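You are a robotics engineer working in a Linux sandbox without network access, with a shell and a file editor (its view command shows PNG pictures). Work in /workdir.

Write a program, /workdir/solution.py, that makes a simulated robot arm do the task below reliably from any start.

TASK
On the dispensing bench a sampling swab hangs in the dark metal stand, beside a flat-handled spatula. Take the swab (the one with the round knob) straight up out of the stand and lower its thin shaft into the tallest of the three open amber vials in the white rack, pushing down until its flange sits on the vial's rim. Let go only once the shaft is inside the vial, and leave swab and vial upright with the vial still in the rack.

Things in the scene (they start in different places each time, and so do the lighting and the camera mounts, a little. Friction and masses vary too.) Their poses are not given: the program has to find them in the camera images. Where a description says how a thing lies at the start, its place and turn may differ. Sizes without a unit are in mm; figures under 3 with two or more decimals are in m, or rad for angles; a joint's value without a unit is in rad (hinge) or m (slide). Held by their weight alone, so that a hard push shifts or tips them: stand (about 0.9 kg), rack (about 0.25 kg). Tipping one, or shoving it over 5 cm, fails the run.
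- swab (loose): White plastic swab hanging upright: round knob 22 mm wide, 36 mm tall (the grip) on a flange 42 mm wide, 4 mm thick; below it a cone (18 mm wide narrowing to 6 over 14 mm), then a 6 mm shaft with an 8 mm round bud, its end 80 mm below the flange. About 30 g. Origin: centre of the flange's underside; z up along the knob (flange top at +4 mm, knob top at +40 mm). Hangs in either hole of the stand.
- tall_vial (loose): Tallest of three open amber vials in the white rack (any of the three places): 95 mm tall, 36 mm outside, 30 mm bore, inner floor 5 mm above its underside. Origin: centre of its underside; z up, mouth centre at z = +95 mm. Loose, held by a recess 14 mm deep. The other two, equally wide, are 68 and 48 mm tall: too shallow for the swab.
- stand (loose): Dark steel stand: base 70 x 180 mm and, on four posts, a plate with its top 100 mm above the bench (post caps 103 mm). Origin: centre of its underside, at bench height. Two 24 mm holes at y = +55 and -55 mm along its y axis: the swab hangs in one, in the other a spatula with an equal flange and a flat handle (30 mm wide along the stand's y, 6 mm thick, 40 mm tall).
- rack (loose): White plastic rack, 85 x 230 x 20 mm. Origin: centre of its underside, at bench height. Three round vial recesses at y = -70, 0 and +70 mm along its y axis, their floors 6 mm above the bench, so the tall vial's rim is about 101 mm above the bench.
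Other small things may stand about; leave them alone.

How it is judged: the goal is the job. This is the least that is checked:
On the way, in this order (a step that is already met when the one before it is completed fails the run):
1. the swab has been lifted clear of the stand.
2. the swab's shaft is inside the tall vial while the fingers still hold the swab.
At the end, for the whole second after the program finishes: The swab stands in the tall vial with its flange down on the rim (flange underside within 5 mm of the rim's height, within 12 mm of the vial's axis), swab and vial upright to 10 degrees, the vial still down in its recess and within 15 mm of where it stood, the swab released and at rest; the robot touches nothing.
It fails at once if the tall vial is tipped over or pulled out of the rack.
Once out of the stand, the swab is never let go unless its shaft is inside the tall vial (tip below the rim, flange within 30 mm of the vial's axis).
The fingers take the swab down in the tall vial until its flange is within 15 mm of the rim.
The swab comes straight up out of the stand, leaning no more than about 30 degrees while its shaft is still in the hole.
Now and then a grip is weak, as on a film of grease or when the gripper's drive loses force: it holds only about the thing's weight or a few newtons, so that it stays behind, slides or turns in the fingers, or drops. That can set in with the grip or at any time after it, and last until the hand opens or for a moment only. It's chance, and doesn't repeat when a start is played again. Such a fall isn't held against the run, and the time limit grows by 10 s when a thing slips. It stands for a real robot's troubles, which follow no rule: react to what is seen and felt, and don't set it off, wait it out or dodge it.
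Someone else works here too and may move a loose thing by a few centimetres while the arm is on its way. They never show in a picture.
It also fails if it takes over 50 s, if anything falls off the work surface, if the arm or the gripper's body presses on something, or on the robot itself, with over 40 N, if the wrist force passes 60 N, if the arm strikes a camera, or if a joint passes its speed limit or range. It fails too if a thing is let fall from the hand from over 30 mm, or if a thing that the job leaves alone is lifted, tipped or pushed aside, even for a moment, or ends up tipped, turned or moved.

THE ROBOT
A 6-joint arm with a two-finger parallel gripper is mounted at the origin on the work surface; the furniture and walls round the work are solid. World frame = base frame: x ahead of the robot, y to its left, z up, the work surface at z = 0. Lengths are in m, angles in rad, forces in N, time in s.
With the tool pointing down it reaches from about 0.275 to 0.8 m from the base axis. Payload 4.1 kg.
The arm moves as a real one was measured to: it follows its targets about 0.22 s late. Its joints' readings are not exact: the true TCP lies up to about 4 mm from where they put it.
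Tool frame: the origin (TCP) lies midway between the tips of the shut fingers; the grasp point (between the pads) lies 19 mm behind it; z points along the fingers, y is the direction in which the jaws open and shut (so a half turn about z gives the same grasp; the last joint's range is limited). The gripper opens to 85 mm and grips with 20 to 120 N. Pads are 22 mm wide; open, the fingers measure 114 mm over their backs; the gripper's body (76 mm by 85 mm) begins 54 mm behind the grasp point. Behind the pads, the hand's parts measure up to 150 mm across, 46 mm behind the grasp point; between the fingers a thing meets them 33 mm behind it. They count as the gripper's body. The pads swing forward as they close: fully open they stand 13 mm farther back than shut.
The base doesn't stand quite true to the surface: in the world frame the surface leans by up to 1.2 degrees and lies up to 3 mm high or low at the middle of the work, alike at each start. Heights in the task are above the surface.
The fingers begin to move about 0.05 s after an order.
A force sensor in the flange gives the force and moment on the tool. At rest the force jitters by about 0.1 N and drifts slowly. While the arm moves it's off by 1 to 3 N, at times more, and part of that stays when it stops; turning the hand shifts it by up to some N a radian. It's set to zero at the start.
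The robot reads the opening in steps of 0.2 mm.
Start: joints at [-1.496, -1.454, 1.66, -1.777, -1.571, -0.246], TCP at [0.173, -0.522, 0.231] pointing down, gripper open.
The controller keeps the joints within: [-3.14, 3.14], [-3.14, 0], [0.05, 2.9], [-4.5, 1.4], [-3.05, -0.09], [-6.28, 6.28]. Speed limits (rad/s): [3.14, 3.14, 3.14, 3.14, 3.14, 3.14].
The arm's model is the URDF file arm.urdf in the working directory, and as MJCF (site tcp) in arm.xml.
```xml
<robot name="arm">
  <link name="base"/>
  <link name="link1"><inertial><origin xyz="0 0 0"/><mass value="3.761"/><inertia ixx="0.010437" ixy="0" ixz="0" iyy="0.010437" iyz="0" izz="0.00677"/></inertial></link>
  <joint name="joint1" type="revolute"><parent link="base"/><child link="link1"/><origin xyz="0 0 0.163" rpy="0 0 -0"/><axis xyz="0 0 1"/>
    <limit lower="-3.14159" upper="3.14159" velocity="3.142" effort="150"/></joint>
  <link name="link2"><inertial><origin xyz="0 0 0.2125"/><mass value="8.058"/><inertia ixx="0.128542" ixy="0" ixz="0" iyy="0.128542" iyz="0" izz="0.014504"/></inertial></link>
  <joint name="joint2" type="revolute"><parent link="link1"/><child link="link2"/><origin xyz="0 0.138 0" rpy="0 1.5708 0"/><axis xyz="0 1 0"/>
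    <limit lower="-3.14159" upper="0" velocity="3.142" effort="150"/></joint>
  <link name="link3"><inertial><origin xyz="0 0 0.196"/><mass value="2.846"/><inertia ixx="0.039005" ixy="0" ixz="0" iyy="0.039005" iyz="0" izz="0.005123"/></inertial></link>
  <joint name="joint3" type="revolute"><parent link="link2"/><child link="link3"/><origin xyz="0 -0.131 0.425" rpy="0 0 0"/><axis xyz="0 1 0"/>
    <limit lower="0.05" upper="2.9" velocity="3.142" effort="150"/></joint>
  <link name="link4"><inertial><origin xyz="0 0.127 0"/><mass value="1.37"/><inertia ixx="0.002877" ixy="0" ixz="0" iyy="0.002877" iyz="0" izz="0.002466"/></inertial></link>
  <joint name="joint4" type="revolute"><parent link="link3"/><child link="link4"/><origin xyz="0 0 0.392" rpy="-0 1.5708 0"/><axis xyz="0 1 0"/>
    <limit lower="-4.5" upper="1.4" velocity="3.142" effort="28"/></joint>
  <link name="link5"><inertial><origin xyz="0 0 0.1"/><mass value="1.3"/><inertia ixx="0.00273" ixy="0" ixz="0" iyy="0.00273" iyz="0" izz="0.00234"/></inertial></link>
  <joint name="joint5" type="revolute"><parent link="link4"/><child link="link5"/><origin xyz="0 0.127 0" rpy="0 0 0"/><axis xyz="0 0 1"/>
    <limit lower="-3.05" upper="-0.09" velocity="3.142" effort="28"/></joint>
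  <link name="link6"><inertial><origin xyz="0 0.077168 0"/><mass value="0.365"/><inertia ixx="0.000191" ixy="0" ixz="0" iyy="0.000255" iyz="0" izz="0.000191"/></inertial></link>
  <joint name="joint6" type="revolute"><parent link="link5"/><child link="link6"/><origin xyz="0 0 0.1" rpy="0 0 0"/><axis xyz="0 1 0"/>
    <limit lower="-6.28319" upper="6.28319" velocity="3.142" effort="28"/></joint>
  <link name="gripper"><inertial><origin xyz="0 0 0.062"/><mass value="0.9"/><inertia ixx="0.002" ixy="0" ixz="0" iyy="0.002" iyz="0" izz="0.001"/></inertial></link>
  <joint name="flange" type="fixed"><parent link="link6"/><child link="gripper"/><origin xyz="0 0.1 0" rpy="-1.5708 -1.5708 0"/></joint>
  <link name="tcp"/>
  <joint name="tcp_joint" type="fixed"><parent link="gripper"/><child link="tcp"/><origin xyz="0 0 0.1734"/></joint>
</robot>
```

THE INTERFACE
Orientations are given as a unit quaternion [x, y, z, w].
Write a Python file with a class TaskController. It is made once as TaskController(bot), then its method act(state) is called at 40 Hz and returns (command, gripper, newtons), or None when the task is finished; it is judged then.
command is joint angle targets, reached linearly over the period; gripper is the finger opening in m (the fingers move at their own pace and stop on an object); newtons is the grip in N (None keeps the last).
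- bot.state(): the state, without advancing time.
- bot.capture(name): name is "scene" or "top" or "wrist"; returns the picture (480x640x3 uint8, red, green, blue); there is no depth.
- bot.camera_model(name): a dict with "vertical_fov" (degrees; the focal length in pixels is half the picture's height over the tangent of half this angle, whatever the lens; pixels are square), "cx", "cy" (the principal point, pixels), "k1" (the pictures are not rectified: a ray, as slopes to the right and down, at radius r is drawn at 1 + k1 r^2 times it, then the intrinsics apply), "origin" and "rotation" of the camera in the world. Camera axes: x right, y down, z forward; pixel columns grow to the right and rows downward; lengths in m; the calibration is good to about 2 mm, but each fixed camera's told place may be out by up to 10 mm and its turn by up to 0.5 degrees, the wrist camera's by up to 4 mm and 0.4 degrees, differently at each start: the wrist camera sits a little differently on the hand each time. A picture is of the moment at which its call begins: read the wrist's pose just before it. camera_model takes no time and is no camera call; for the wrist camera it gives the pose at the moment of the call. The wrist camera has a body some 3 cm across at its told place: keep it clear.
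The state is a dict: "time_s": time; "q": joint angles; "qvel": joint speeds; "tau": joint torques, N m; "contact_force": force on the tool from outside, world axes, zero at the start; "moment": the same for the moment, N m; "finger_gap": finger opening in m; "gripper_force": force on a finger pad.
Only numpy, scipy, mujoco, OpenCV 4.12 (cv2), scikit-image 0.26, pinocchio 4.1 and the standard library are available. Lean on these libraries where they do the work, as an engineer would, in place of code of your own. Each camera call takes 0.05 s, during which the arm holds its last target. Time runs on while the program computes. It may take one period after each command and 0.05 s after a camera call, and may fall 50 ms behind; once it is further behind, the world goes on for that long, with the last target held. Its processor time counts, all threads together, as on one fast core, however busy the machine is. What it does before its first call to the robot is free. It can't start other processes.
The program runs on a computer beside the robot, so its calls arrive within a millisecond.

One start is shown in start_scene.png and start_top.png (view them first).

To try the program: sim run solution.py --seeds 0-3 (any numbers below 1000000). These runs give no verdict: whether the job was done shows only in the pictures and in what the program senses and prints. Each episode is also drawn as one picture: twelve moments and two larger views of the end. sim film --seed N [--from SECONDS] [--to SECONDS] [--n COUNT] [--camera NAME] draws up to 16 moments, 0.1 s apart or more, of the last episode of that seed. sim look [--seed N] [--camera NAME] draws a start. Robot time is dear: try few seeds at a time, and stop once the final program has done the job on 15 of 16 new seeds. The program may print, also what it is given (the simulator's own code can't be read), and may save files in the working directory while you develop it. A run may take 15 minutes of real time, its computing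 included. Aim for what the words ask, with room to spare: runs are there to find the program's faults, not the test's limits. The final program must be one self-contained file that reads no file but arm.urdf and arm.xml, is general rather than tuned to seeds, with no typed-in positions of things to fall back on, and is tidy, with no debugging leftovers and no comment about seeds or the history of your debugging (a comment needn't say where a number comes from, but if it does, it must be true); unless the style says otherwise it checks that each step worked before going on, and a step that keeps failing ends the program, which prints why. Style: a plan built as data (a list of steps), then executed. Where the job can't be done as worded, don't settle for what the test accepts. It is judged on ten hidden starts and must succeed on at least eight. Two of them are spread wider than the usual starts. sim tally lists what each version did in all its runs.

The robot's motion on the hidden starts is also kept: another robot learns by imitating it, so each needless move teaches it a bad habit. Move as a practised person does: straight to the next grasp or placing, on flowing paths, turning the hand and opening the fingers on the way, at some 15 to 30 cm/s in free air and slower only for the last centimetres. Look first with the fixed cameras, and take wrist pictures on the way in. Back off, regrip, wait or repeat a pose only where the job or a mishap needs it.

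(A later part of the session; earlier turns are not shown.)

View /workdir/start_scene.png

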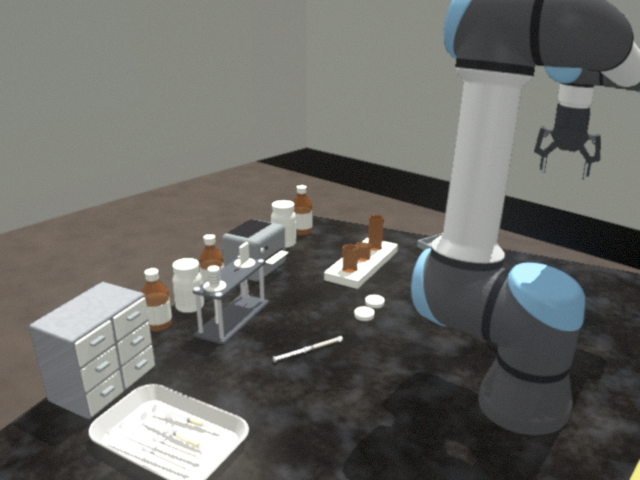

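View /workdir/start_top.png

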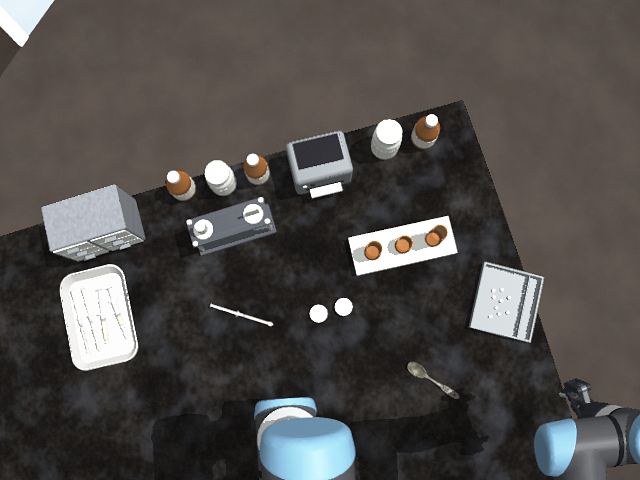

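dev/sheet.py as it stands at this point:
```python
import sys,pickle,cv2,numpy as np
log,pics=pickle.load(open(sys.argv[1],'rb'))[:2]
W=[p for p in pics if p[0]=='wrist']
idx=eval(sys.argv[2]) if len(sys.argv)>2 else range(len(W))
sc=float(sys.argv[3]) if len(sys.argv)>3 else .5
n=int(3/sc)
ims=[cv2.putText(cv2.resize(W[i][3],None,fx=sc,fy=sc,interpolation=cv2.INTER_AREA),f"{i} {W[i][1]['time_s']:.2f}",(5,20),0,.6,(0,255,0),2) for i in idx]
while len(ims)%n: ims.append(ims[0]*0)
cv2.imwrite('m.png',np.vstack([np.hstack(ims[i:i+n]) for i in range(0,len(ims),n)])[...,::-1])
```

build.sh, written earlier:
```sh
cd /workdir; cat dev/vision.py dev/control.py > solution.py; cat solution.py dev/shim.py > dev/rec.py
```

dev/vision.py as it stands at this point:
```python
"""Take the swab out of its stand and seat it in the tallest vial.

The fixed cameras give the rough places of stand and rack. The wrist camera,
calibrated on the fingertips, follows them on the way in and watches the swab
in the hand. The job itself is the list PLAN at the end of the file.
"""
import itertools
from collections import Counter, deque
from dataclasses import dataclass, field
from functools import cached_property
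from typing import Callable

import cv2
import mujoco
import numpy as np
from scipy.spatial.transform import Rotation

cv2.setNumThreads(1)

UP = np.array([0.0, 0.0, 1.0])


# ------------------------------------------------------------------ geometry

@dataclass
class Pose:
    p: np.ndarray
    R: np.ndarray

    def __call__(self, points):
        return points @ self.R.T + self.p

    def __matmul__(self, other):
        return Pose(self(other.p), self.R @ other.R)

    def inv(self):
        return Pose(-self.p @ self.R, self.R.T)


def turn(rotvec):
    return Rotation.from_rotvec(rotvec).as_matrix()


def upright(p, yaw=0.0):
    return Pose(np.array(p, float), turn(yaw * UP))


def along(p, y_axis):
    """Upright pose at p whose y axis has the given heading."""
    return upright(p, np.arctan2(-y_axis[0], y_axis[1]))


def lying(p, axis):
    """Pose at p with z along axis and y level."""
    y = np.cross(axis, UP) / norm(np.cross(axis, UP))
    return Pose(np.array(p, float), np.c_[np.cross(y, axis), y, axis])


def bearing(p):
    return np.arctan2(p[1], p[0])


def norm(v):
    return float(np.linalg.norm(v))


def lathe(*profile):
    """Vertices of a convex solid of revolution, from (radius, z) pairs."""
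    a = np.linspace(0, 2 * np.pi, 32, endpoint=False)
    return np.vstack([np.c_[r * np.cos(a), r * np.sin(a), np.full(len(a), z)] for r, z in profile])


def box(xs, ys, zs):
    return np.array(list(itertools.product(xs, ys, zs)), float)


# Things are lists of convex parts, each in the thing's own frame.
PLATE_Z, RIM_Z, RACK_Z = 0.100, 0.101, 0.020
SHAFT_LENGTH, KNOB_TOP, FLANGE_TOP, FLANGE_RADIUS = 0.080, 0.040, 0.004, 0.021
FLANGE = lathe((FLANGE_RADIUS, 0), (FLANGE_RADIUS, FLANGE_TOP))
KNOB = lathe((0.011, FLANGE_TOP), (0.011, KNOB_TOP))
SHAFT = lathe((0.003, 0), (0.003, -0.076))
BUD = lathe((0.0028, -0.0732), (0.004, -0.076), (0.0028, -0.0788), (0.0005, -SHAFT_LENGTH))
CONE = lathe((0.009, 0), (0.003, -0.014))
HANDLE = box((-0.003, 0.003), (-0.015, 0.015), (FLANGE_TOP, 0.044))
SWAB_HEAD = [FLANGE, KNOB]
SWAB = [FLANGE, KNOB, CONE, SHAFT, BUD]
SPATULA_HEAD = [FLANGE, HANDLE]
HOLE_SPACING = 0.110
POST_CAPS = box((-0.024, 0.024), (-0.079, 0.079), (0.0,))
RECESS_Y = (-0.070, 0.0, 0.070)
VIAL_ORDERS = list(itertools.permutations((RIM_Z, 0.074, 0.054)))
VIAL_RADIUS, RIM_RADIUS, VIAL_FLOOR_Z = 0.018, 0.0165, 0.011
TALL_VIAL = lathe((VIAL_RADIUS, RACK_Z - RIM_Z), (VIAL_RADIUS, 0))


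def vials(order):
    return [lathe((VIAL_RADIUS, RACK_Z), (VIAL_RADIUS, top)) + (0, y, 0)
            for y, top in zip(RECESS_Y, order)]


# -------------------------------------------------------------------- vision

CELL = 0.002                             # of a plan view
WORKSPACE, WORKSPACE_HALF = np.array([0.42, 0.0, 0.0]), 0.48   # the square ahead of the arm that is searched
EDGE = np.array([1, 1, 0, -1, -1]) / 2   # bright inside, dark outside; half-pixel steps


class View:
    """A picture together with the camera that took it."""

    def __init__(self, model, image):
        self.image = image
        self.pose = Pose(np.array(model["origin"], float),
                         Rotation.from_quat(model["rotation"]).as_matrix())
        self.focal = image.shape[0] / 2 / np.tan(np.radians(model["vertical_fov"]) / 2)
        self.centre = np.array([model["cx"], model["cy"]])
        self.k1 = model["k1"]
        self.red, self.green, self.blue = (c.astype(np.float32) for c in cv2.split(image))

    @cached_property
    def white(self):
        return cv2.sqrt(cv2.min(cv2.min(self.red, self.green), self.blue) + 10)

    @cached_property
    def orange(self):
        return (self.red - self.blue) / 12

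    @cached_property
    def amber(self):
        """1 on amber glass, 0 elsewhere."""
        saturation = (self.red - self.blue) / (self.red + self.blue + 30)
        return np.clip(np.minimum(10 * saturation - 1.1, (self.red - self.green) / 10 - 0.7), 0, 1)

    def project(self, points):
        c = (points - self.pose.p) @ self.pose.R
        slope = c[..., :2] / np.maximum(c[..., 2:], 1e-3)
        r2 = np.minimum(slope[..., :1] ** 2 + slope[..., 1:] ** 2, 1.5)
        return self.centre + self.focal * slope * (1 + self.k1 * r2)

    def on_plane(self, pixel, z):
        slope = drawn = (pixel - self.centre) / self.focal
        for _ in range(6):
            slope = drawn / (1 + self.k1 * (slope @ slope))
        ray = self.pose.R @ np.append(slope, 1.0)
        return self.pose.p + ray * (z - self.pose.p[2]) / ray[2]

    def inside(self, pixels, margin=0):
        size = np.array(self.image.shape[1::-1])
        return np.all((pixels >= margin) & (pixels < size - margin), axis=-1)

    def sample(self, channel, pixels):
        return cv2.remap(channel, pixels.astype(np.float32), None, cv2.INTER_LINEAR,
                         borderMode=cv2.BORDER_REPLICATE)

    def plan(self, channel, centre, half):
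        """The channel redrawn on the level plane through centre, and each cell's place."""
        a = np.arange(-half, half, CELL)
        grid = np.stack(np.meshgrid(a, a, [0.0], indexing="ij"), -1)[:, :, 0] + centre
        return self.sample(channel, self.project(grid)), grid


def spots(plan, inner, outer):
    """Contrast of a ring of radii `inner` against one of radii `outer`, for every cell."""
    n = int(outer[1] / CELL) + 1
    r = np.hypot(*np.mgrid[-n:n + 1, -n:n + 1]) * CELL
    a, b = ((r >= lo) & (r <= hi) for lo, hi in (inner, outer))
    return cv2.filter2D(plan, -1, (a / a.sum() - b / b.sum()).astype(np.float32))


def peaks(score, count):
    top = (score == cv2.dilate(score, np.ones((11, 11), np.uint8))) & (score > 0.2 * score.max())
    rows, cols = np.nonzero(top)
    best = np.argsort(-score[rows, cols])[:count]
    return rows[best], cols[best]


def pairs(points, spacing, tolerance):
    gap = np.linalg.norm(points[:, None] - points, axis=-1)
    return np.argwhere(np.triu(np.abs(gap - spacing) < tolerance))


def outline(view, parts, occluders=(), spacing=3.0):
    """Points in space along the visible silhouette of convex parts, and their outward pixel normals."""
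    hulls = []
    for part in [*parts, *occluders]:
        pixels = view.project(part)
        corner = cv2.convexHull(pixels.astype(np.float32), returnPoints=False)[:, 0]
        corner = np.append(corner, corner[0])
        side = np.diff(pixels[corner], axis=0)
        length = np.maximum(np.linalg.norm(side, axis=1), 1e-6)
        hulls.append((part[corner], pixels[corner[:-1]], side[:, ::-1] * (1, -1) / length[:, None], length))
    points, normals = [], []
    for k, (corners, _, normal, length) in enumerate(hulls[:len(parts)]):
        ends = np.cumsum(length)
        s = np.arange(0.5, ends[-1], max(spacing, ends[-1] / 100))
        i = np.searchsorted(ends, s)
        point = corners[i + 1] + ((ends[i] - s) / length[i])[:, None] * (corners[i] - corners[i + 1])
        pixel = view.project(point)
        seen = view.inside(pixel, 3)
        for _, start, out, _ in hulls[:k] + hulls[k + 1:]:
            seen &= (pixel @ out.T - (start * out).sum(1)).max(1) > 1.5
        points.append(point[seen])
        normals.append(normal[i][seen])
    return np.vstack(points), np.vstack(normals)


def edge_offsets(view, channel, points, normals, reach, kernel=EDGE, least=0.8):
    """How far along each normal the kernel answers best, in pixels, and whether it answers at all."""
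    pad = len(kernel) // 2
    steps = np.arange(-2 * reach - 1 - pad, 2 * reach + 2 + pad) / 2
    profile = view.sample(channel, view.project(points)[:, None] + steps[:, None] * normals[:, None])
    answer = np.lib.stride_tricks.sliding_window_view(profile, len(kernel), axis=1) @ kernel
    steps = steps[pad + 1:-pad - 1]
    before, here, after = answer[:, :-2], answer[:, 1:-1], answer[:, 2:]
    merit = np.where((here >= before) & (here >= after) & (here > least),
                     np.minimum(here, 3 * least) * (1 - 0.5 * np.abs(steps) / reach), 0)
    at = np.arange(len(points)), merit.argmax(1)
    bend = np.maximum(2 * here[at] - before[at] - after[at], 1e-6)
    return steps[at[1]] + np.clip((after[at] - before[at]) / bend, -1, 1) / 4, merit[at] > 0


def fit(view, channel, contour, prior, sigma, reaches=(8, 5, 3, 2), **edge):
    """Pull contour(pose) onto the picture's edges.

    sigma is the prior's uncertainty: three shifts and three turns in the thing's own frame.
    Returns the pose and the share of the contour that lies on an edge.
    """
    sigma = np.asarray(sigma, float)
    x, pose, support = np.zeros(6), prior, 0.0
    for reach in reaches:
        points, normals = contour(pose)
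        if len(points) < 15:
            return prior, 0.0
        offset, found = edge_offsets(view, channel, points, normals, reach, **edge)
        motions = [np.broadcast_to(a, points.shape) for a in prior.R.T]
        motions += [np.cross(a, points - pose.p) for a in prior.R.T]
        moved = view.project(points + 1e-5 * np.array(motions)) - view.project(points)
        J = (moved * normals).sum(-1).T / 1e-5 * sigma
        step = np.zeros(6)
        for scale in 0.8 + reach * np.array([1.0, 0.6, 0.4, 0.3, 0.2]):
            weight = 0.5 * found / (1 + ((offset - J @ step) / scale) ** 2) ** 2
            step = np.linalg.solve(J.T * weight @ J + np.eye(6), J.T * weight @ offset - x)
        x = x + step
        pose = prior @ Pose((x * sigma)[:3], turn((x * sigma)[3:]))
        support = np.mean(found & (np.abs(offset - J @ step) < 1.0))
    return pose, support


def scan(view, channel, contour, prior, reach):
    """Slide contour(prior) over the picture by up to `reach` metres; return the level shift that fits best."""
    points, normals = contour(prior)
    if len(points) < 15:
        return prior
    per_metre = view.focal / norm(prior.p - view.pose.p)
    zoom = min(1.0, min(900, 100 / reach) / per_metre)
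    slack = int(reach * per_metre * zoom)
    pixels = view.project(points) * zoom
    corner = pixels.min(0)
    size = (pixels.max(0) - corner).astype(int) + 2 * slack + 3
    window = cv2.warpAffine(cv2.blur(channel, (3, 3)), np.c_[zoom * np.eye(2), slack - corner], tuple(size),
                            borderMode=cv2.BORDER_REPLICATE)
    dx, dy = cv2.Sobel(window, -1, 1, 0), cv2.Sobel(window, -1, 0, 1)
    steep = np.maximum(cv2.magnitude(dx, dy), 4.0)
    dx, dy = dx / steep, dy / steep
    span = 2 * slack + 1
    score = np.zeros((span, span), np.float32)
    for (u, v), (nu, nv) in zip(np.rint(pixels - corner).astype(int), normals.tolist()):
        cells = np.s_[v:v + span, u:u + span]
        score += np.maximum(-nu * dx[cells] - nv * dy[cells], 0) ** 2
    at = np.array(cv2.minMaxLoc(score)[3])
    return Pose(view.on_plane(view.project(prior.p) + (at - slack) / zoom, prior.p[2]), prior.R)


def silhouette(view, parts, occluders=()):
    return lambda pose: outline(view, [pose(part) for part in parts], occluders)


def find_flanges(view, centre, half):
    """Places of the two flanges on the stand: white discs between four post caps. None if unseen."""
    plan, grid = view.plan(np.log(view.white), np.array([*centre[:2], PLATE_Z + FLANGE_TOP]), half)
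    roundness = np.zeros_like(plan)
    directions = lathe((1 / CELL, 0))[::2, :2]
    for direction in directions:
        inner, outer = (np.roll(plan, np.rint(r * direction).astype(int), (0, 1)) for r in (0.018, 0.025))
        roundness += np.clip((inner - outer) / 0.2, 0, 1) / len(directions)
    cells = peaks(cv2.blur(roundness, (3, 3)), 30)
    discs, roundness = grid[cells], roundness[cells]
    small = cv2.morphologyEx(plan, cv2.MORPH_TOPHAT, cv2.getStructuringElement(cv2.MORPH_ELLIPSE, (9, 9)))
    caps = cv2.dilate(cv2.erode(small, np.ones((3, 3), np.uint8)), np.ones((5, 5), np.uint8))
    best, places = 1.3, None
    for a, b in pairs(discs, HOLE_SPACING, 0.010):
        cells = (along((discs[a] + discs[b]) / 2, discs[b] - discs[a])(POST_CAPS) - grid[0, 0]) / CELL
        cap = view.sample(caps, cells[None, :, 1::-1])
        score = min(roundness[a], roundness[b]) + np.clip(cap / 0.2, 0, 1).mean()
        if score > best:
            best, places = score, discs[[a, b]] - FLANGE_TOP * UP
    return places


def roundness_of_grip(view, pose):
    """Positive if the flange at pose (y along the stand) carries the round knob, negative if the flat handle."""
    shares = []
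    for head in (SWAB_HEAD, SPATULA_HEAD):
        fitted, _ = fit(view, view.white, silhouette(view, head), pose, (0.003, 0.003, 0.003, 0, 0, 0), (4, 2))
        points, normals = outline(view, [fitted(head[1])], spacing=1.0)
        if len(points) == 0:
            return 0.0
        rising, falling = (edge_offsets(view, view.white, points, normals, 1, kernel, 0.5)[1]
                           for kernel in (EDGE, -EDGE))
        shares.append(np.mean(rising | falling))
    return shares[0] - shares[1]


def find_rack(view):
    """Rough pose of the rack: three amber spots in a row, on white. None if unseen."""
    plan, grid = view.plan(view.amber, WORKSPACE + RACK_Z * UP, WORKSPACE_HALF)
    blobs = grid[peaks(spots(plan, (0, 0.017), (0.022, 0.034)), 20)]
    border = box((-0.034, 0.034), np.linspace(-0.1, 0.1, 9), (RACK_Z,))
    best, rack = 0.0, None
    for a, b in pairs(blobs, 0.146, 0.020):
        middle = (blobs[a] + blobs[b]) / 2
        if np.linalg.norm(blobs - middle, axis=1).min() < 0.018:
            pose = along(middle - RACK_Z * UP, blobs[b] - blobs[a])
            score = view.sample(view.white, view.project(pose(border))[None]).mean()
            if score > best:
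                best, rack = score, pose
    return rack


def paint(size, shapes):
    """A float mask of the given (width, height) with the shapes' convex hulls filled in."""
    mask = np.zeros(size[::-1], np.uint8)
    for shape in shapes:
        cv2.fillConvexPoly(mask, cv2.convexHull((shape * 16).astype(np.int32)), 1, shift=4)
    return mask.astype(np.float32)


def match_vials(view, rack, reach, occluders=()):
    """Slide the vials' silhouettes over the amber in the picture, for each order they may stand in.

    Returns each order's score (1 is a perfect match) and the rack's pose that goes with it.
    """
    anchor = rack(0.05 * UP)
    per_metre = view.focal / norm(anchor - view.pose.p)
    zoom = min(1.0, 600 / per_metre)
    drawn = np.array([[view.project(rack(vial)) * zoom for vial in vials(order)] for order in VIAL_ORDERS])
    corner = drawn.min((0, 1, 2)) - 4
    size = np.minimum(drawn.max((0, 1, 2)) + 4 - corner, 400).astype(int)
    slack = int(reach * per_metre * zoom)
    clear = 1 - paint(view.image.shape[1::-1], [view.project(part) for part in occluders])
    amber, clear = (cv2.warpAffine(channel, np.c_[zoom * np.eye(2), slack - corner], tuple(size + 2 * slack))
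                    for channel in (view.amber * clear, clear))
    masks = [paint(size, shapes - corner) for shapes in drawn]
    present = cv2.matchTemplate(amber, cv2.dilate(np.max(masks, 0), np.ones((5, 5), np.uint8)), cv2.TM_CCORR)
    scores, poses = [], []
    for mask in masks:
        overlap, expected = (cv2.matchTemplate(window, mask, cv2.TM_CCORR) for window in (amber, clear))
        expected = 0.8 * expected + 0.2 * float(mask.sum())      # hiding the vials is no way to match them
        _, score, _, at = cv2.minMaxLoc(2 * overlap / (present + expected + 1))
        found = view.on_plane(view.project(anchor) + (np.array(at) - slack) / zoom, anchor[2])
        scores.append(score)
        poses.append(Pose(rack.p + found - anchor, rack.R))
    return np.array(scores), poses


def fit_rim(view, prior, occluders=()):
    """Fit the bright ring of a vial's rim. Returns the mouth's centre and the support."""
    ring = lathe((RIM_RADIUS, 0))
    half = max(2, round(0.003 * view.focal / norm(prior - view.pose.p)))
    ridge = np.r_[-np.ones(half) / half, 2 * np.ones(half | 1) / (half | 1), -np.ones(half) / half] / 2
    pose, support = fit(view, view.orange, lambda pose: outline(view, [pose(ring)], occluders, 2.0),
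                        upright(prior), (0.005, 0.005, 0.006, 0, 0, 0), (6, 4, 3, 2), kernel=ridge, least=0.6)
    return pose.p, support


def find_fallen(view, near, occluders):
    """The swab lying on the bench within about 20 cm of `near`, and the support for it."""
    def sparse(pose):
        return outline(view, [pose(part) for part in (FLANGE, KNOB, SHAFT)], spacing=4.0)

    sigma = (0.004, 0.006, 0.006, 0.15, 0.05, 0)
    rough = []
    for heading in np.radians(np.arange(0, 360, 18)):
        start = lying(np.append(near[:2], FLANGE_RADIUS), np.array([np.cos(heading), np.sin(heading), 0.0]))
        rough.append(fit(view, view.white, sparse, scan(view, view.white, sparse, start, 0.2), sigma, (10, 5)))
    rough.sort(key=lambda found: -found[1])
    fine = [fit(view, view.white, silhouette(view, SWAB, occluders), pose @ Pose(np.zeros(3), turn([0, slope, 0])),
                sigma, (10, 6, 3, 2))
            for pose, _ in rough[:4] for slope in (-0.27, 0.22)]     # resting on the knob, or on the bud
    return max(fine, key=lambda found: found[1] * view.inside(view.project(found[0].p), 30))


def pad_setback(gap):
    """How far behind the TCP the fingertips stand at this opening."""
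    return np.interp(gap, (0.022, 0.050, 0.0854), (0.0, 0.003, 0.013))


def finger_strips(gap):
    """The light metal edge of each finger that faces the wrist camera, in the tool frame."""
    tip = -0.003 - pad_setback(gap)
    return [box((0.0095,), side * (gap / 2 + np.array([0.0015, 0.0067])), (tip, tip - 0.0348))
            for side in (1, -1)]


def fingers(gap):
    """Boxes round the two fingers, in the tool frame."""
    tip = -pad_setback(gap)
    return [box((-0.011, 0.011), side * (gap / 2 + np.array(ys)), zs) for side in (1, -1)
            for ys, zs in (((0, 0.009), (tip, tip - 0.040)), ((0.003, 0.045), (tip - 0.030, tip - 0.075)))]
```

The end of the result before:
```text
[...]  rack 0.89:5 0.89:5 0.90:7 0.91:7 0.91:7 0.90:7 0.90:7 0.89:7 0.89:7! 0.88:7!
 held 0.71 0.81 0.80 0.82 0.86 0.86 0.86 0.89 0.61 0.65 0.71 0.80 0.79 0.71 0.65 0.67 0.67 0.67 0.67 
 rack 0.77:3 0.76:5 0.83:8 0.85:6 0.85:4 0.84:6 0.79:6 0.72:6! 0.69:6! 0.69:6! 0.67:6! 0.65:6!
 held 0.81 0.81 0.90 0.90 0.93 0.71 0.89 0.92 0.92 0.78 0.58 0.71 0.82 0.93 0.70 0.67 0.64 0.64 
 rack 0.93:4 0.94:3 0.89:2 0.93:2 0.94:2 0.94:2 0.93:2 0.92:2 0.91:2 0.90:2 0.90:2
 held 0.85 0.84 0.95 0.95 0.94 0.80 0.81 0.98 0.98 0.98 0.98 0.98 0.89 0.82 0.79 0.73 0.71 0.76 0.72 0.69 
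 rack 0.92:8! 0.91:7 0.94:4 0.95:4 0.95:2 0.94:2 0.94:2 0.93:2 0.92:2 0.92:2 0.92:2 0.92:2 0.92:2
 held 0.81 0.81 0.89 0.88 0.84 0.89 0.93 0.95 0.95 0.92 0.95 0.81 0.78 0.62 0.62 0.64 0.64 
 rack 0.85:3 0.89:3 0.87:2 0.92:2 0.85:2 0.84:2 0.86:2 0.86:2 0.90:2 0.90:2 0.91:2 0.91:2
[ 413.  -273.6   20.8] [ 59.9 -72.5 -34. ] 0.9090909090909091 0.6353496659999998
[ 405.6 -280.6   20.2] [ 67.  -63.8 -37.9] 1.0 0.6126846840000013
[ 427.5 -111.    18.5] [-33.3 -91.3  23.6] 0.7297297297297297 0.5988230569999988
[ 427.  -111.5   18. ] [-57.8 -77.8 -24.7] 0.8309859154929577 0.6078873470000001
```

```bash
cd /workdir; python3 - <<'E'
s=open('dev/vision.py').read()
a=s.index('    sigma = (0.004, 0.006');b=s.index('    return max(fine')
s=s[:a]+'''    rough = []
    for heading in np.radians(np.arange(0, 360, 18)):
        start = lying(np.append(near[:2], FLANGE_RADIUS), np.array([np.cos(heading), np.sin(heading), 0.0]))
        rough.append(fit(view, view.white, sparse, scan(view, view.white, sparse, start, 0.2),
                         (0, 0.006, 0.006, 0.15, 0, 0), (10, 5)))
    rough.sort(key=lambda found: -found[1])
    fine = [fit(view, view.white, silhouette(view, SWAB, occluders), pose @ Pose(np.zeros(3), turn([0, slope, 0])),
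                (0.004, 0.006, 0.006, 0.15, 0.05, 0), (14, 10, 6, 3, 2))
            for pose, _ in rough[:4] for slope in (-0.27, 0.22)]     # resting on the knob, or on the bud
'''+s[b:]
open('dev/vision.py','w').write(s)
E
cat > dev/fault.py <<'E'
_Rec=TaskController
class TaskController(_Rec):
    fired=None; shifted=0; gripped=False
    def act(s,st):
        r=super().act(st)
        if r is None: return r
        t=st['time_s']; s.gripped|=st['gripper_force']>10
        if s.fired is None and s.gripped:
            run=norm((s.tool.p-s.hole)[:2])/norm((s.mouth-s.hole)[:2])
            if (MODE=='behind' and s.path.velocity[2]>.02) or (MODE=='drop' and run>FRAC) or (MODE=='vial' and run>.9 and s.tool.p[2]<.175):
                s.fired=t; print('inject',MODE,t)
        if MODE=='moved':
            if s.shifted==0:
                s.hole,s.spatula=s.spatula+[.03,0,0],s.hole+[.03,0,0]; s.swab=standing(s.hole); s.rack.p+=[-.025,.04,0]; s.mouth=s.mouth+[-.025,.04,0]; s.shifted=1
        if s.fired is not None and t<s.fired+.3: return r[0],.026,r[2]
        return r
E
cat >> dev/build.sh <<'E'
for m in behind drop vial moved; do (cat dev/rec.py; echo "MODE='$m'; FRAC=${1:-0.3}"; cat dev/fault.py) > dev/f_$m.py; done
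E
sh dev/build.sh; python3 dev/t5.py | tail -4; sim run dev/f_behind.py --seeds 20;  sim run dev/f_vial.py --seeds 21; sim run dev/f_moved.py --seeds 22;  sim run dev/f_drop.py --seeds 11-12
```

```text
[ 414.1 -273.8   23.1] [ 63.6 -72.8 -25.5] 0.922077922077922 0.6718367370000013
[ 406.8 -280.8   22.2] [ 72.6 -63.9 -25.5] 0.9814814814814815 0.6563234690000002
[ 428.2 -112.1   20.1] [-58.2 -77.  -26.1] 0.8356164383561644 0.6377809809999988
[ 428.2 -112.    20.1] [-58.1 -77.1 -26. ] 0.8356164383561644 0.6173078140000001
seed 20: ran (13.55 s)
  peaks (forces smoothed over 0.04 s; joint_speed as a share of its limit): {'wrist_N': 7.16, 'joint_speed': 0.25}
  printed:
    inject behind 4.65
    5.1 s, lift: the swab slipped out of the fingers
    Done after 12.2 s: the swab stands in the tall vial.
    data/run_66472483.pkl mount [-1.6777  0.2663  0.9865]
seed 20 drawn, picture: /workdir/pics/film_18_20.png
1 run
seed 21: stopped at 7.42 s: the force at the wrist passed 60 N (7.42 s)
  peaks (forces smoothed over 0.04 s; joint_speed as a share of its limit): {'wrist_N': 62.58, 'joint_speed': 0.23}
  printed:
    inject vial 6.95
seed 21 drawn, picture: /workdir/pics/film_19_21.png
1 run
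seed 22: ran (11.95 s)
  peaks (forces smoothed over 0.04 s; joint_speed as a share of its limit): {'wrist_N': 7.64, 'joint_speed': 0.23}
  printed:
    Done after 10.6 s: the swab stands in the tall vial.
    data/run_40561869.pkl mount [ 0.2388 -0.0477 -1.5706]
seed 22 drawn, picture: /workdir/pics/film_20_22.png
1 run
seed 11: ran (8.68 s, 0.51 s of it while the program computed)
  peaks (forces smoothed over 0.04 s; joint_speed as a share of its limit): {'wrist_N': 4.54, 'joint_speed': 0.27}
  printed:
    inject drop 5.275
    5.7 s, carry: the swab slipped out of the fingers
    6.8 s, plan pick-up: the hand can't get at the swab where it lies
    7.0 s, plan pick-up: the hand can't get at the swab where it lies
    7.2 s, plan pick-up: the hand can't get at the swab where it lies
    Giving up: 'plan pick-up' failed 3 times.
    data/run_80880230.pkl mount [ 1.8489 -0.4667 -1.4838]
seed 12: ran (19.17 s, 0.47 s of it while the program computed)
  peaks (forces smoothed over 0.04 s; joint_speed as a share of its limit): {'wrist_N': 6.37, 'joint_speed': 0.46}
  printed:
    inject drop 5.75
    6.2 s, carry: the swab slipped out of the fingers
    7.4 s, plan pick-up: the swab is still rolling
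    Done after 17.8 s: the swab stands in the tall vial.
    data/run_3471728.pkl mount [-2.7946  0.7801  2.1027]
seed 11 drawn, picture: /workdir/pics/film_22_11.png
seed 12 drawn, picture: /workdir/pics/film_22_12.png
2 run
```

```bash
cd /workdir; sim film --seed 21 --from 6.8 --to 7.42 --n 7 --camera wrist; python3 dev/sheet.py data/run_3471728.pkl "range(12,len(W))" .4; cp m.png m2.png; python3 dev/rep.py data/run_3471728.pkl | tail -48;  python3 dev/rep.py data/run_80880230.pkl | tail -5; python3 dev/sheet.py data/run_80880230.pkl "range(len(W)-3,len(W))" 1; ls -t pics | head -2
```

View /workdir/m2.png

View /workdir/pics/film_22_12.png

View /workdir/m.png

```text
picture: /workdir/pics/part_0_21.png
4 2.48 [426.4  17.4 230.4] swab [490.1 148.7 100. ] mouth [ 576.8 -288.3  101. ] - held [ 0.  0. 14.] [0. 0. 0.] - 43ms kv0.0 5
5 2.73 [456.4  79.3 229. ] swab [490.1 152.1 100. ] mouth [ 576.8 -288.3  101. ] - held [ 0.  0. 14.] [0. 0. 0.] - 32ms kv0.0 5
6 2.98 [479.4 126.5 204.2] swab [490.2 152.8 100. ] mouth [ 576.8 -288.3  101. ] - held [ 0.  0. 14.] [0. 0. 0.] - 25ms kv0.0 5
7 3.23 [488.9 148.9 172.3] swab [488.3 152.8  91.4] mouth [ 576.8 -288.3  101. ] T held [ 0.  0. 14.] [0. 0. 0.] - 23ms kv0.0 5
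8 3.48 [489.4 152.7 147.6] swab [488.3 152.8  92. ] mouth [ 576.8 -288.3  101. ] T held [ 0.  0. 14.] [0. 0. 0.] - 30ms kv0.0 5
9 4.28 [488.5 152.7 106.3] swab [488.3 152.8  92. ] mouth [ 576.8 -288.3  101. ] - held [ 0.9  0.3 11.3] [-0.1  0.8  0. ] H 96ms kv0.0 5
10 4.53 [488.1 152.7 116.8] swab [488.3 152.8  92. ] mouth [ 576.8 -288.3  101. ] - held [ 0.1  0.1 13.6] [-0.3  0.2  0. ] H 33ms kv0.0 5
11 4.78 [488.9 152.8 162.1] swab [488.3 152.8  92. ] mouth [ 576.8 -288.3  101. ] - held [-0.2  0.2 14.7] [-0.6  1.3 -0. ] H 34ms kv0.0 5
12 5.03 [489.1 152.7 211.9] swab [488.3 152.8  92. ] mouth [ 576.8 -288.3  101. ] - held [ 0.1  0.2 14.3] [-0.6  1.2  0. ] H 21ms kv0.0 5
13 5.28 [492.7 134.9 251. ] swab [488.3 152.8  92. ] mouth [ 576.8 -288.3  101. ] - held [-0.   0.3 15.3] [-0.9  2.5 -0. ] H 34ms kv0.0 5
14 5.53 [504.8  76.8 264. ] swab [488.3 152.8  92. ] mouth [ 576.8 -288.3  101. ] - held [ 0.2  0.2 14.3] [-0.7  1.3  0. ] H 36ms kv0.0 5
15 5.78 [518.7   8.2 264.7] swab [488.3 152.8  92. ] mouth [ 576.8 -288.3  101. ] - held [ 0.3  0.2 14.1] [-0.7  1.1  0. ] H 19ms kv0.0 5
16 6.03 [532.4 -60.4 264.9] swab [488.3 152.8  92. ] mouth [ 574.5 -297.9  101. ] - held [ 0.3  0.2 14.1] [-0.7  1.1  0. ] - 139ms kv0.0 5
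17 6.70 [ 559.  -209.8  264.7] swab [488.3 152.8  92. ] mouth [ 574.5 -297.9  101. ] - held [ 0.3  0.2 14.1] [-0.7  1.1  0. ] - 71ms kv0.0 5
18 7.12 [ 558.4 -207.8  278.6] swab [ 418.7 -184.6   21.4] mouth [ 574.5 -297.9  101. ] - held [ 0.3  0.2 14.1] [-0.7  1.1  0. ] - 700ms kv0.0 5
21 7.52 [ 558.  -205.8  280. ] swab [ 416.1 -188.    21.3] mouth [ 574.5 -297.9  101. ] - held [ 0.3  0.2 14.1] [-0.7  1.1  0. ] - 638ms kv0.0 5
22 7.79 [ 558. -206.  280.] swab [ 416.2 -188.1   21.5] mouth [ 574.5 -297.9  101. ] T held [ 0.3  0.2 14.1] [-0.7  1.1  0. ] - 376ms kv0.0 5
23 8.82 [ 430.9 -197.4  229.7] swab [ 414.2 -189.5   21.1] mouth [ 574.5 -297.9  101. ] T held [ 0.3  0.2 14.1] [-0.7  1.1  0. ] - 30ms kv0.0 5
24 9.07 [ 427.9 -197.9  229.8] swab [ 414.2 -189.9   20.9] mouth [ 574.5 -297.9  101. ] T held [ 0.3  0.2 14.1] [-0.7  1.1  0. ] - 27ms kv0.0 5
25 9.32 [ 427.2 -198.6  229.9] swab [ 414.3 -190.2   20.6] mouth [ 574.5 -297.9  101. ] T held [ 0.3  0.2 14.1] [-0.7  1.1  0. ] - 25ms kv0.0 5
26 9.57 [ 427.2 -199.   229.9] swab [ 414.7 -190.3   20.4] mouth [ 574.5 -297.9  101. ] T held [ 0.3  0.2 14.1] [-0.7  1.1  0. ] - 51ms kv0.0 5
27 9.82 [ 427.5 -199.2  228.3] swab [ 415.3 -190.7   20.5] mouth [ 574.5 -297.9  101. ] T held [ 0.3  0.2 14.1] [-0.7  1.1  0. ] - 42ms kv0.0 5
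28 10.07 [ 428.  -199.5  209.8] swab [ 415.9 -190.6   20. ] mouth [ 574.5 -297.9  101. ] T held [ 0.3  0.2 14.1] [-0.7  1.1  0. ] - 29ms kv0.0 5
29 10.32 [ 428.6 -199.5  184.5] swab [ 416.8 -190.3   21. ] mouth [ 574.5 -297.9  101. ] T held [ 0.3  0.2 14.1] [-0.7  1.1  0. ] - 45ms kv0.0 5
30 10.57 [ 429.4 -199.2  160.4] swab [ 417.4 -190.1   22. ] mouth [ 574.5 -297.9  101. ] T held [ 0.3  0.2 14.1] [-0.7  1.1  0. ] - 31ms kv0.0 5
31 10.82 [ 430.2 -199.   136.7] swab [ 417.5 -189.7   21.7] mouth [ 574.5 -297.9  101. ] T held [ 0.3  0.2 14.1] [-0.7  1.1  0. ] - 33ms kv0.0 5
32 11.07 [ 430.5 -198.7  108.7] swab [ 417.4 -189.3   20.8] mouth [ 574.5 -297.9  101. ] T held [ 0.3  0.2 14.1] [-0.7  1.1  0. ] - 28ms kv0.0 5
33 11.32 [ 430.4 -198.3   81.2] swab [ 417.4 -188.9   20.4] mouth [ 574.5 -297.9  101. ] T held [ 0.3  0.2 14.1] [-0.7  1.1  0. ] - 34ms kv0.0 5
34 11.57 [ 430.5 -198.1   53.5] swab [ 417.2 -188.6   19.3] mouth [ 574.5 -297.9  101. ] T held [ 0.3  0.2 14.1] [-0.7  1.1  0. ] - 30ms kv0.0 5
35 12.45 [ 430.2 -197.5   10.3] swab [ 417.2 -188.6   19.3] mouth [ 574.5 -297.9  101. ] - held [17.2  0.1  5.9] [-0.2 60.2  0.1] H 32ms kv0.0 5
36 12.70 [ 430.1 -197.4   21.2] swab [ 417.2 -188.6   19.3] mouth [ 574.5 -297.9  101. ] - held [17.2  0.1  6. ] [-0.1 60.2  0.1] H 24ms kv0.0 5
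37 12.95 [ 430.6 -197.8   66.4] swab [ 417.2 -188.6   19.3] mouth [ 574.5 -297.9  101. ] - held [17.2  0.1  5.9] [-0.2 60.2  0.1] H 39ms kv0.0 5
38 13.20 [ 430.7 -197.8  116.2] swab [ 417.2 -188.6   19.3] mouth [ 574.5 -297.9  101. ] - held [17.4  0.1  5.6] [-0.2 60.1  0.1] H 33ms kv0.0 5
39 13.45 [ 430.7 -197.9  166.2] swab [ 417.2 -188.6   19.3] mouth [ 574.5 -297.9  101. ] - held [17.4  0.1  5.6] [-0.2 60.1  0.1] H 27ms kv0.0 5
40 13.70 [ 432.3 -198.9  216.1] swab [ 417.2 -188.6   19.3] mouth [ 574.5 -297.9  101. ] - held [17.3  0.   5.8] [-0.2 60.1  0.1] H 27ms kv0.0 5
41 13.95 [ 458.2 -215.9  253.8] swab [ 417.2 -188.6   19.3] mouth [ 574.5 -297.9  101. ] - held [17.1  0.1  5.9] [-0.2 60.2  0.1] H 25ms kv0.0 5
42 14.20 [ 512.1 -251.6  265.5] swab [ 417.2 -188.6   19.3] mouth [ 582.5 -299.   101. ] - held [17.3  0.1  5.4] [-0.2 60.1  0.1] H 77ms kv0.0 5
43 14.45 [ 557.9 -280.6  266. ] swab [ 417.2 -188.6   19.3] mouth [ 576.5 -295.4  102. ] T held [17.   0.1  6.3] [-0.2 60.5  0.1] H 48ms kv0.0 5
44 14.70 [ 579.1 -293.4  266.6] swab [ 417.2 -188.6   19.3] mouth [ 577.1 -294.9  101.7] T held [17.1  0.1  6.2] [-0.2 60.2  0.1] H 50ms kv0.0 5
45 14.95 [ 580.3 -293.7  266.9] swab [ 417.2 -188.6   19.3] mouth [ 577.2 -294.4  102.5] T held [17.1 -0.1  6.3] [-0.3 60.3  0.2] H 46ms kv0.0 5
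46 15.20 [ 580.7 -292.8  262.7] swab [ 417.2 -188.6   19.3] mouth [ 576.8 -293.8  103.8] T held [17.   0.1  6.4] [-0.2 60.6  0.1] H 170ms kv0.0 5
47 15.45 [ 579.9 -292.1  241.4] swab [ 417.2 -188.6   19.3] mouth [ 576.8 -293.8  103.8] - held [17.   0.1  6.4] [-0.2 60.6  0.1] - 100ms kv0.0 5
48 15.70 [ 579.3 -292.3  221.5] swab [ 417.2 -188.6   19.3] mouth [ 576.8 -293.8  103.8] - held [17.   0.1  6.4] [-0.2 60.6  0.1] - 135ms kv0.0 5
49 15.95 [ 579.2 -292.6  194. ] swab [ 417.2 -188.6   19.3] mouth [ 576.8 -293.8  103.8] - held [17.   0.1  6.4] [-0.2 60.6  0.1] - 128ms kv0.0 5
50 16.20 [ 579.2 -292.5  164.2] swab [ 417.2 -188.6   19.3] mouth [ 576.8 -293.8  103.8] - held [17.   0.1  6.4] [-0.2 60.6  0.1] - 147ms kv0.0 5
51 16.45 [ 579.1 -292.4  136.8] swab [ 417.2 -188.6   19.3] mouth [ 576.8 -293.8  103.8] - held [17.   0.1  6.4] [-0.2 60.6  0.1] - 127ms kv0.0 5
52 16.70 [ 579.1 -292.3  126.2] swab [ 417.2 -188.6   19.3] mouth [ 576.8 -293.8  103.8] - held [17.   0.1  6.4] [-0.2 60.6  0.1] - 151ms kv0.0 5
53 17.82 [ 579.3 -292.5  185.6] swab [ 417.2 -188.6   19.3] mouth [ 576.8 -293.8  103.8] - held [17.   0.1  6.4] [-0.2 60.6  0.1] - 23ms kv0.0 5
17 6.12 [ 516.3 -252.2  263. ] swab [441.1  66.2  94. ] mouth [ 541.6 -340.7  101. ] - held [ 0.7  0.6 14.5] [-1.4  1.4 -0. ] - 65ms kv0.0 5
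18 6.55 [ 515.7 -250.4  278.3] swab [ 479.  -307.8   23.3] mouth [ 541.6 -340.7  101. ] - held [ 0.7  0.6 14.5] [-1.4  1.4 -0. ] - 474ms kv0.0 5
19 6.80 [ 515.  -248.5  280. ] swab [ 479.3 -307.9   24.1] mouth [ 541.6 -340.7  101. ] T held [ 0.7  0.6 14.5] [-1.4  1.4 -0. ] - 465ms kv0.0 5
20 7.04 [ 515.  -248.6  280. ] swab [ 479.4 -307.9   24.6] mouth [ 541.6 -340.7  101. ] T held [ 0.7  0.6 14.5] [-1.4  1.4 -0. ] - 296ms kv0.0 5
21 7.25 [ 515.  -248.6  280. ] swab [ 479.4 -307.9   24.8] mouth [ 541.6 -340.7  101. ] T held [ 0.7  0.6 14.5] [-1.4  1.4 -0. ] - 280ms kv0.0 5
part_0_21.png
film_22_12.png
```

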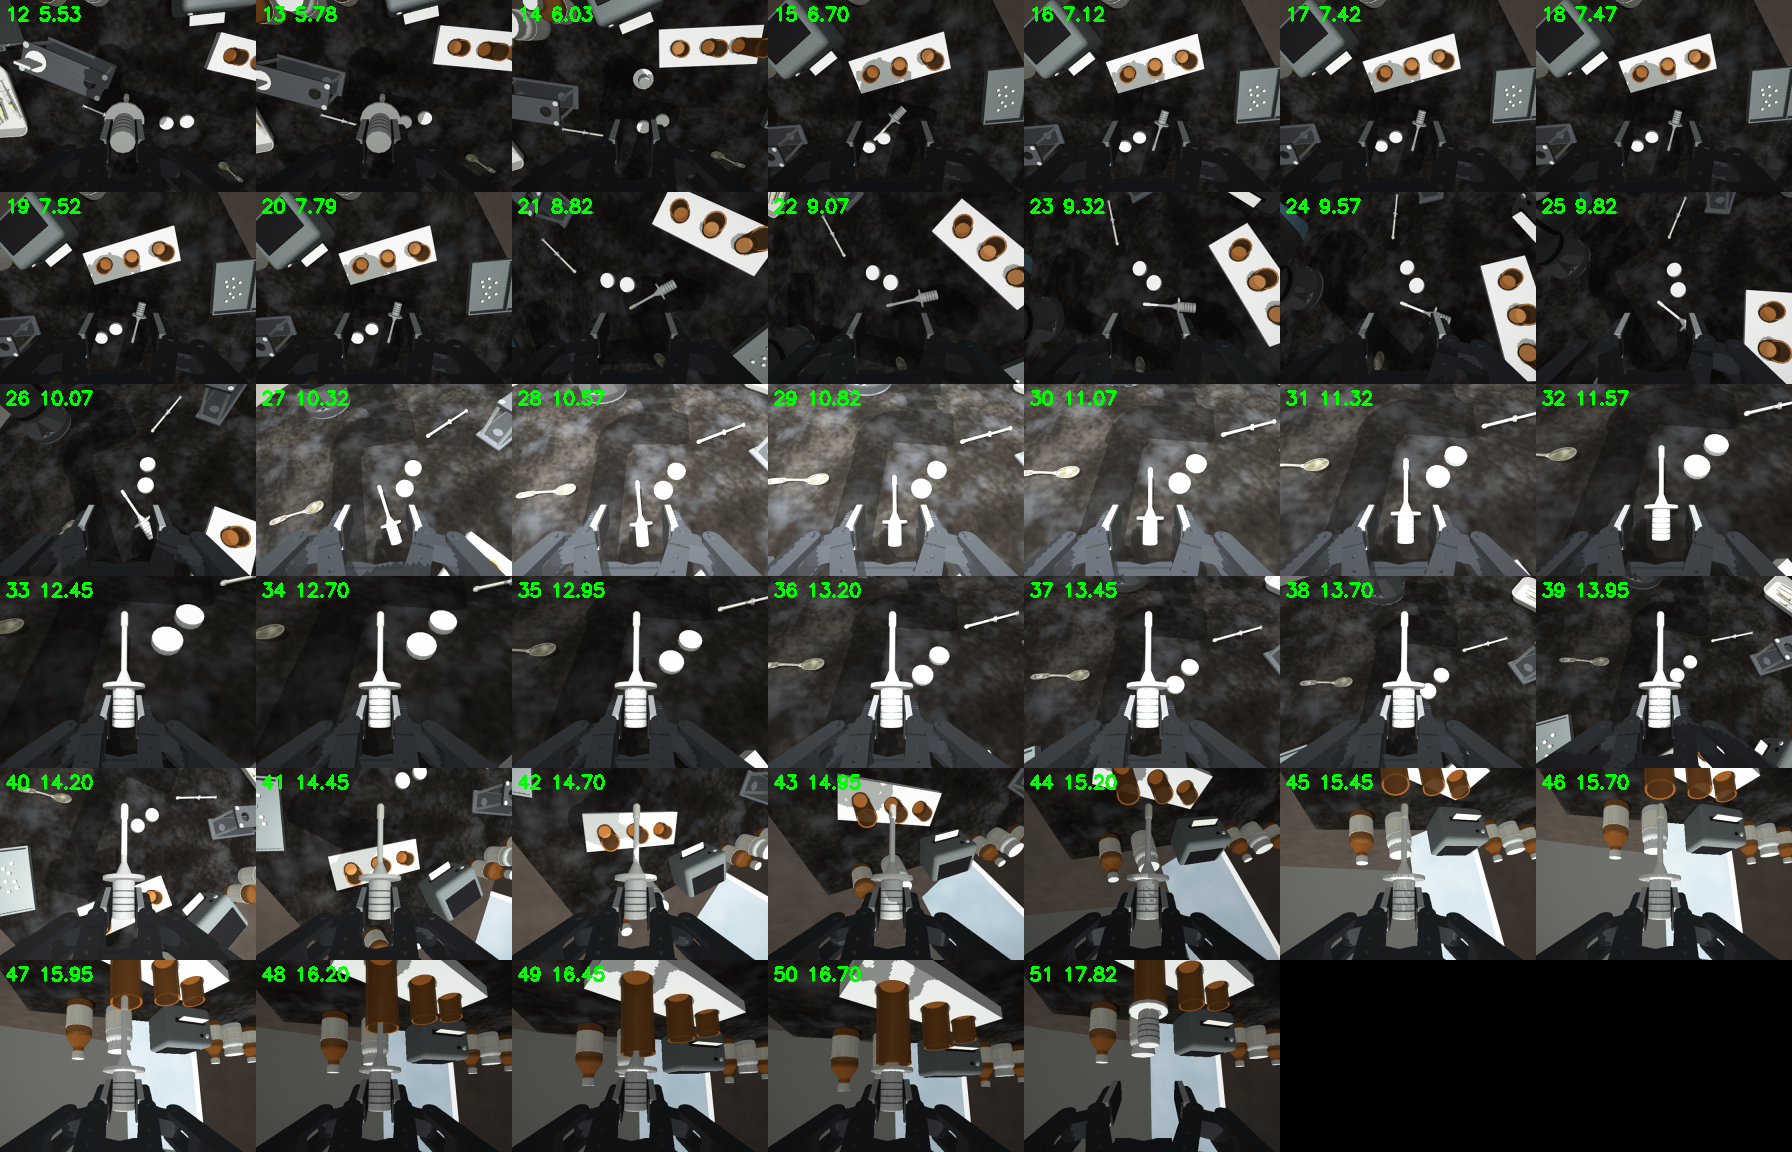

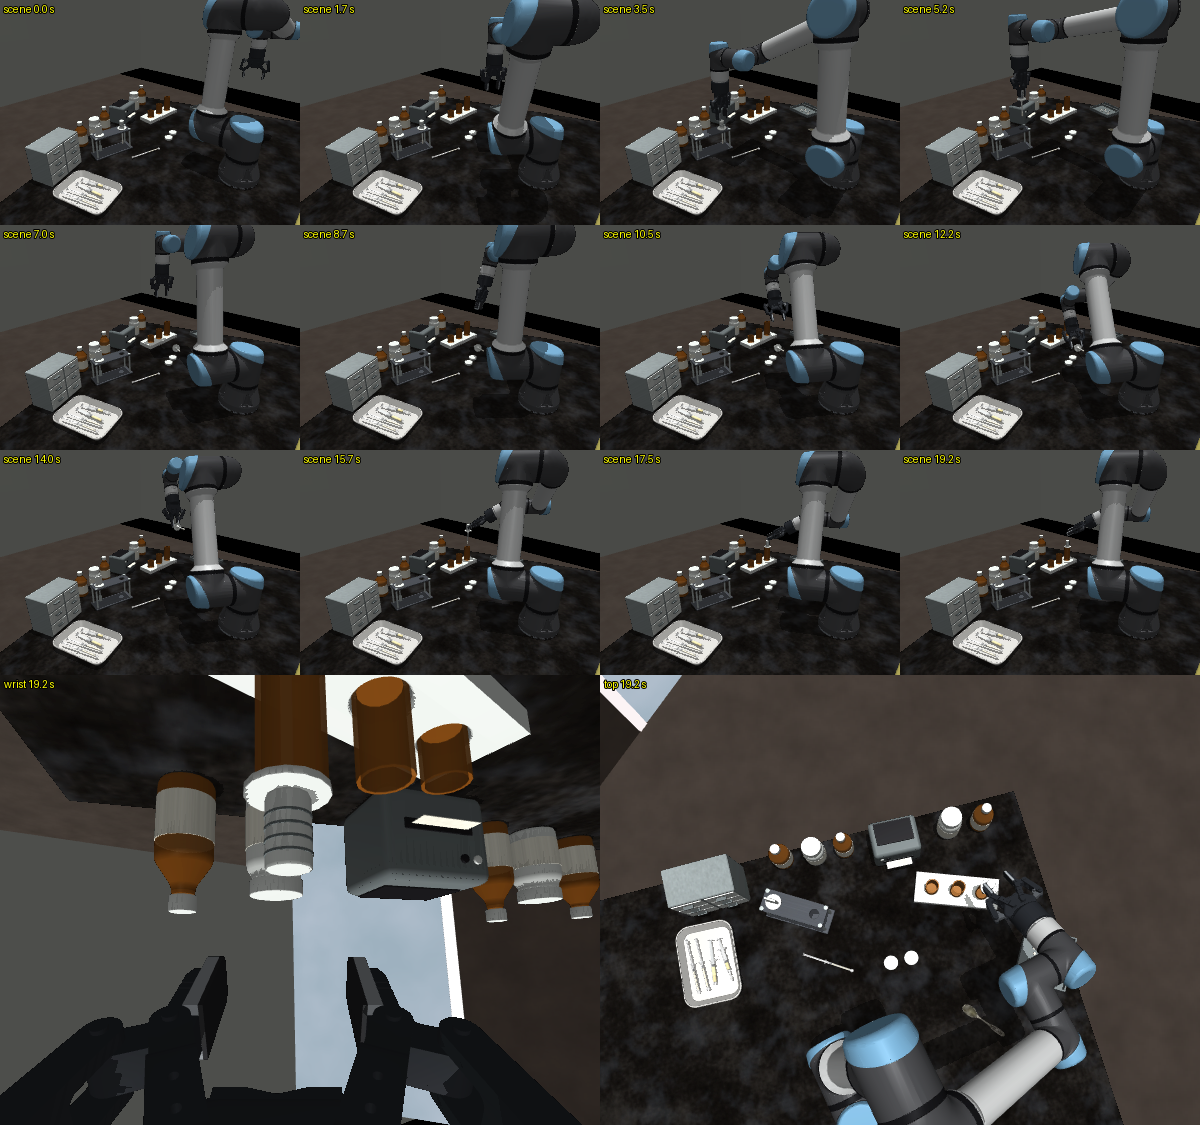

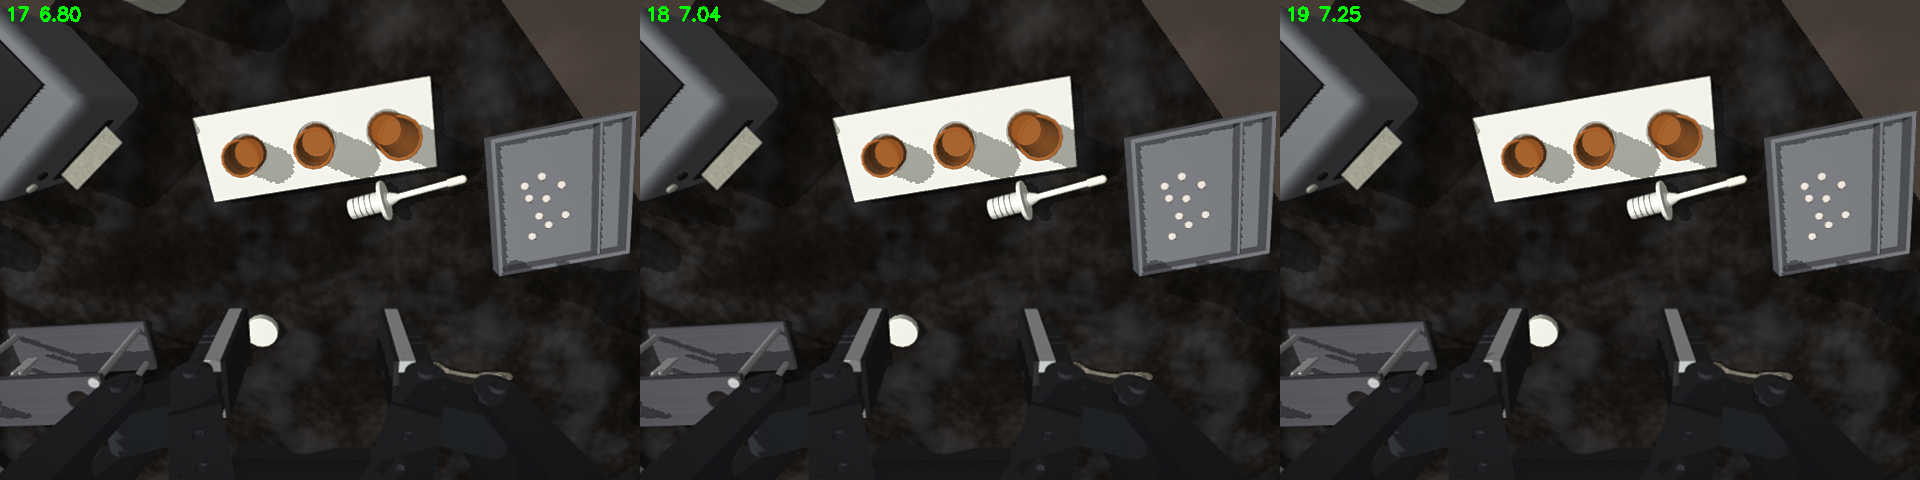

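View /workdir/pics/part_0_21.png

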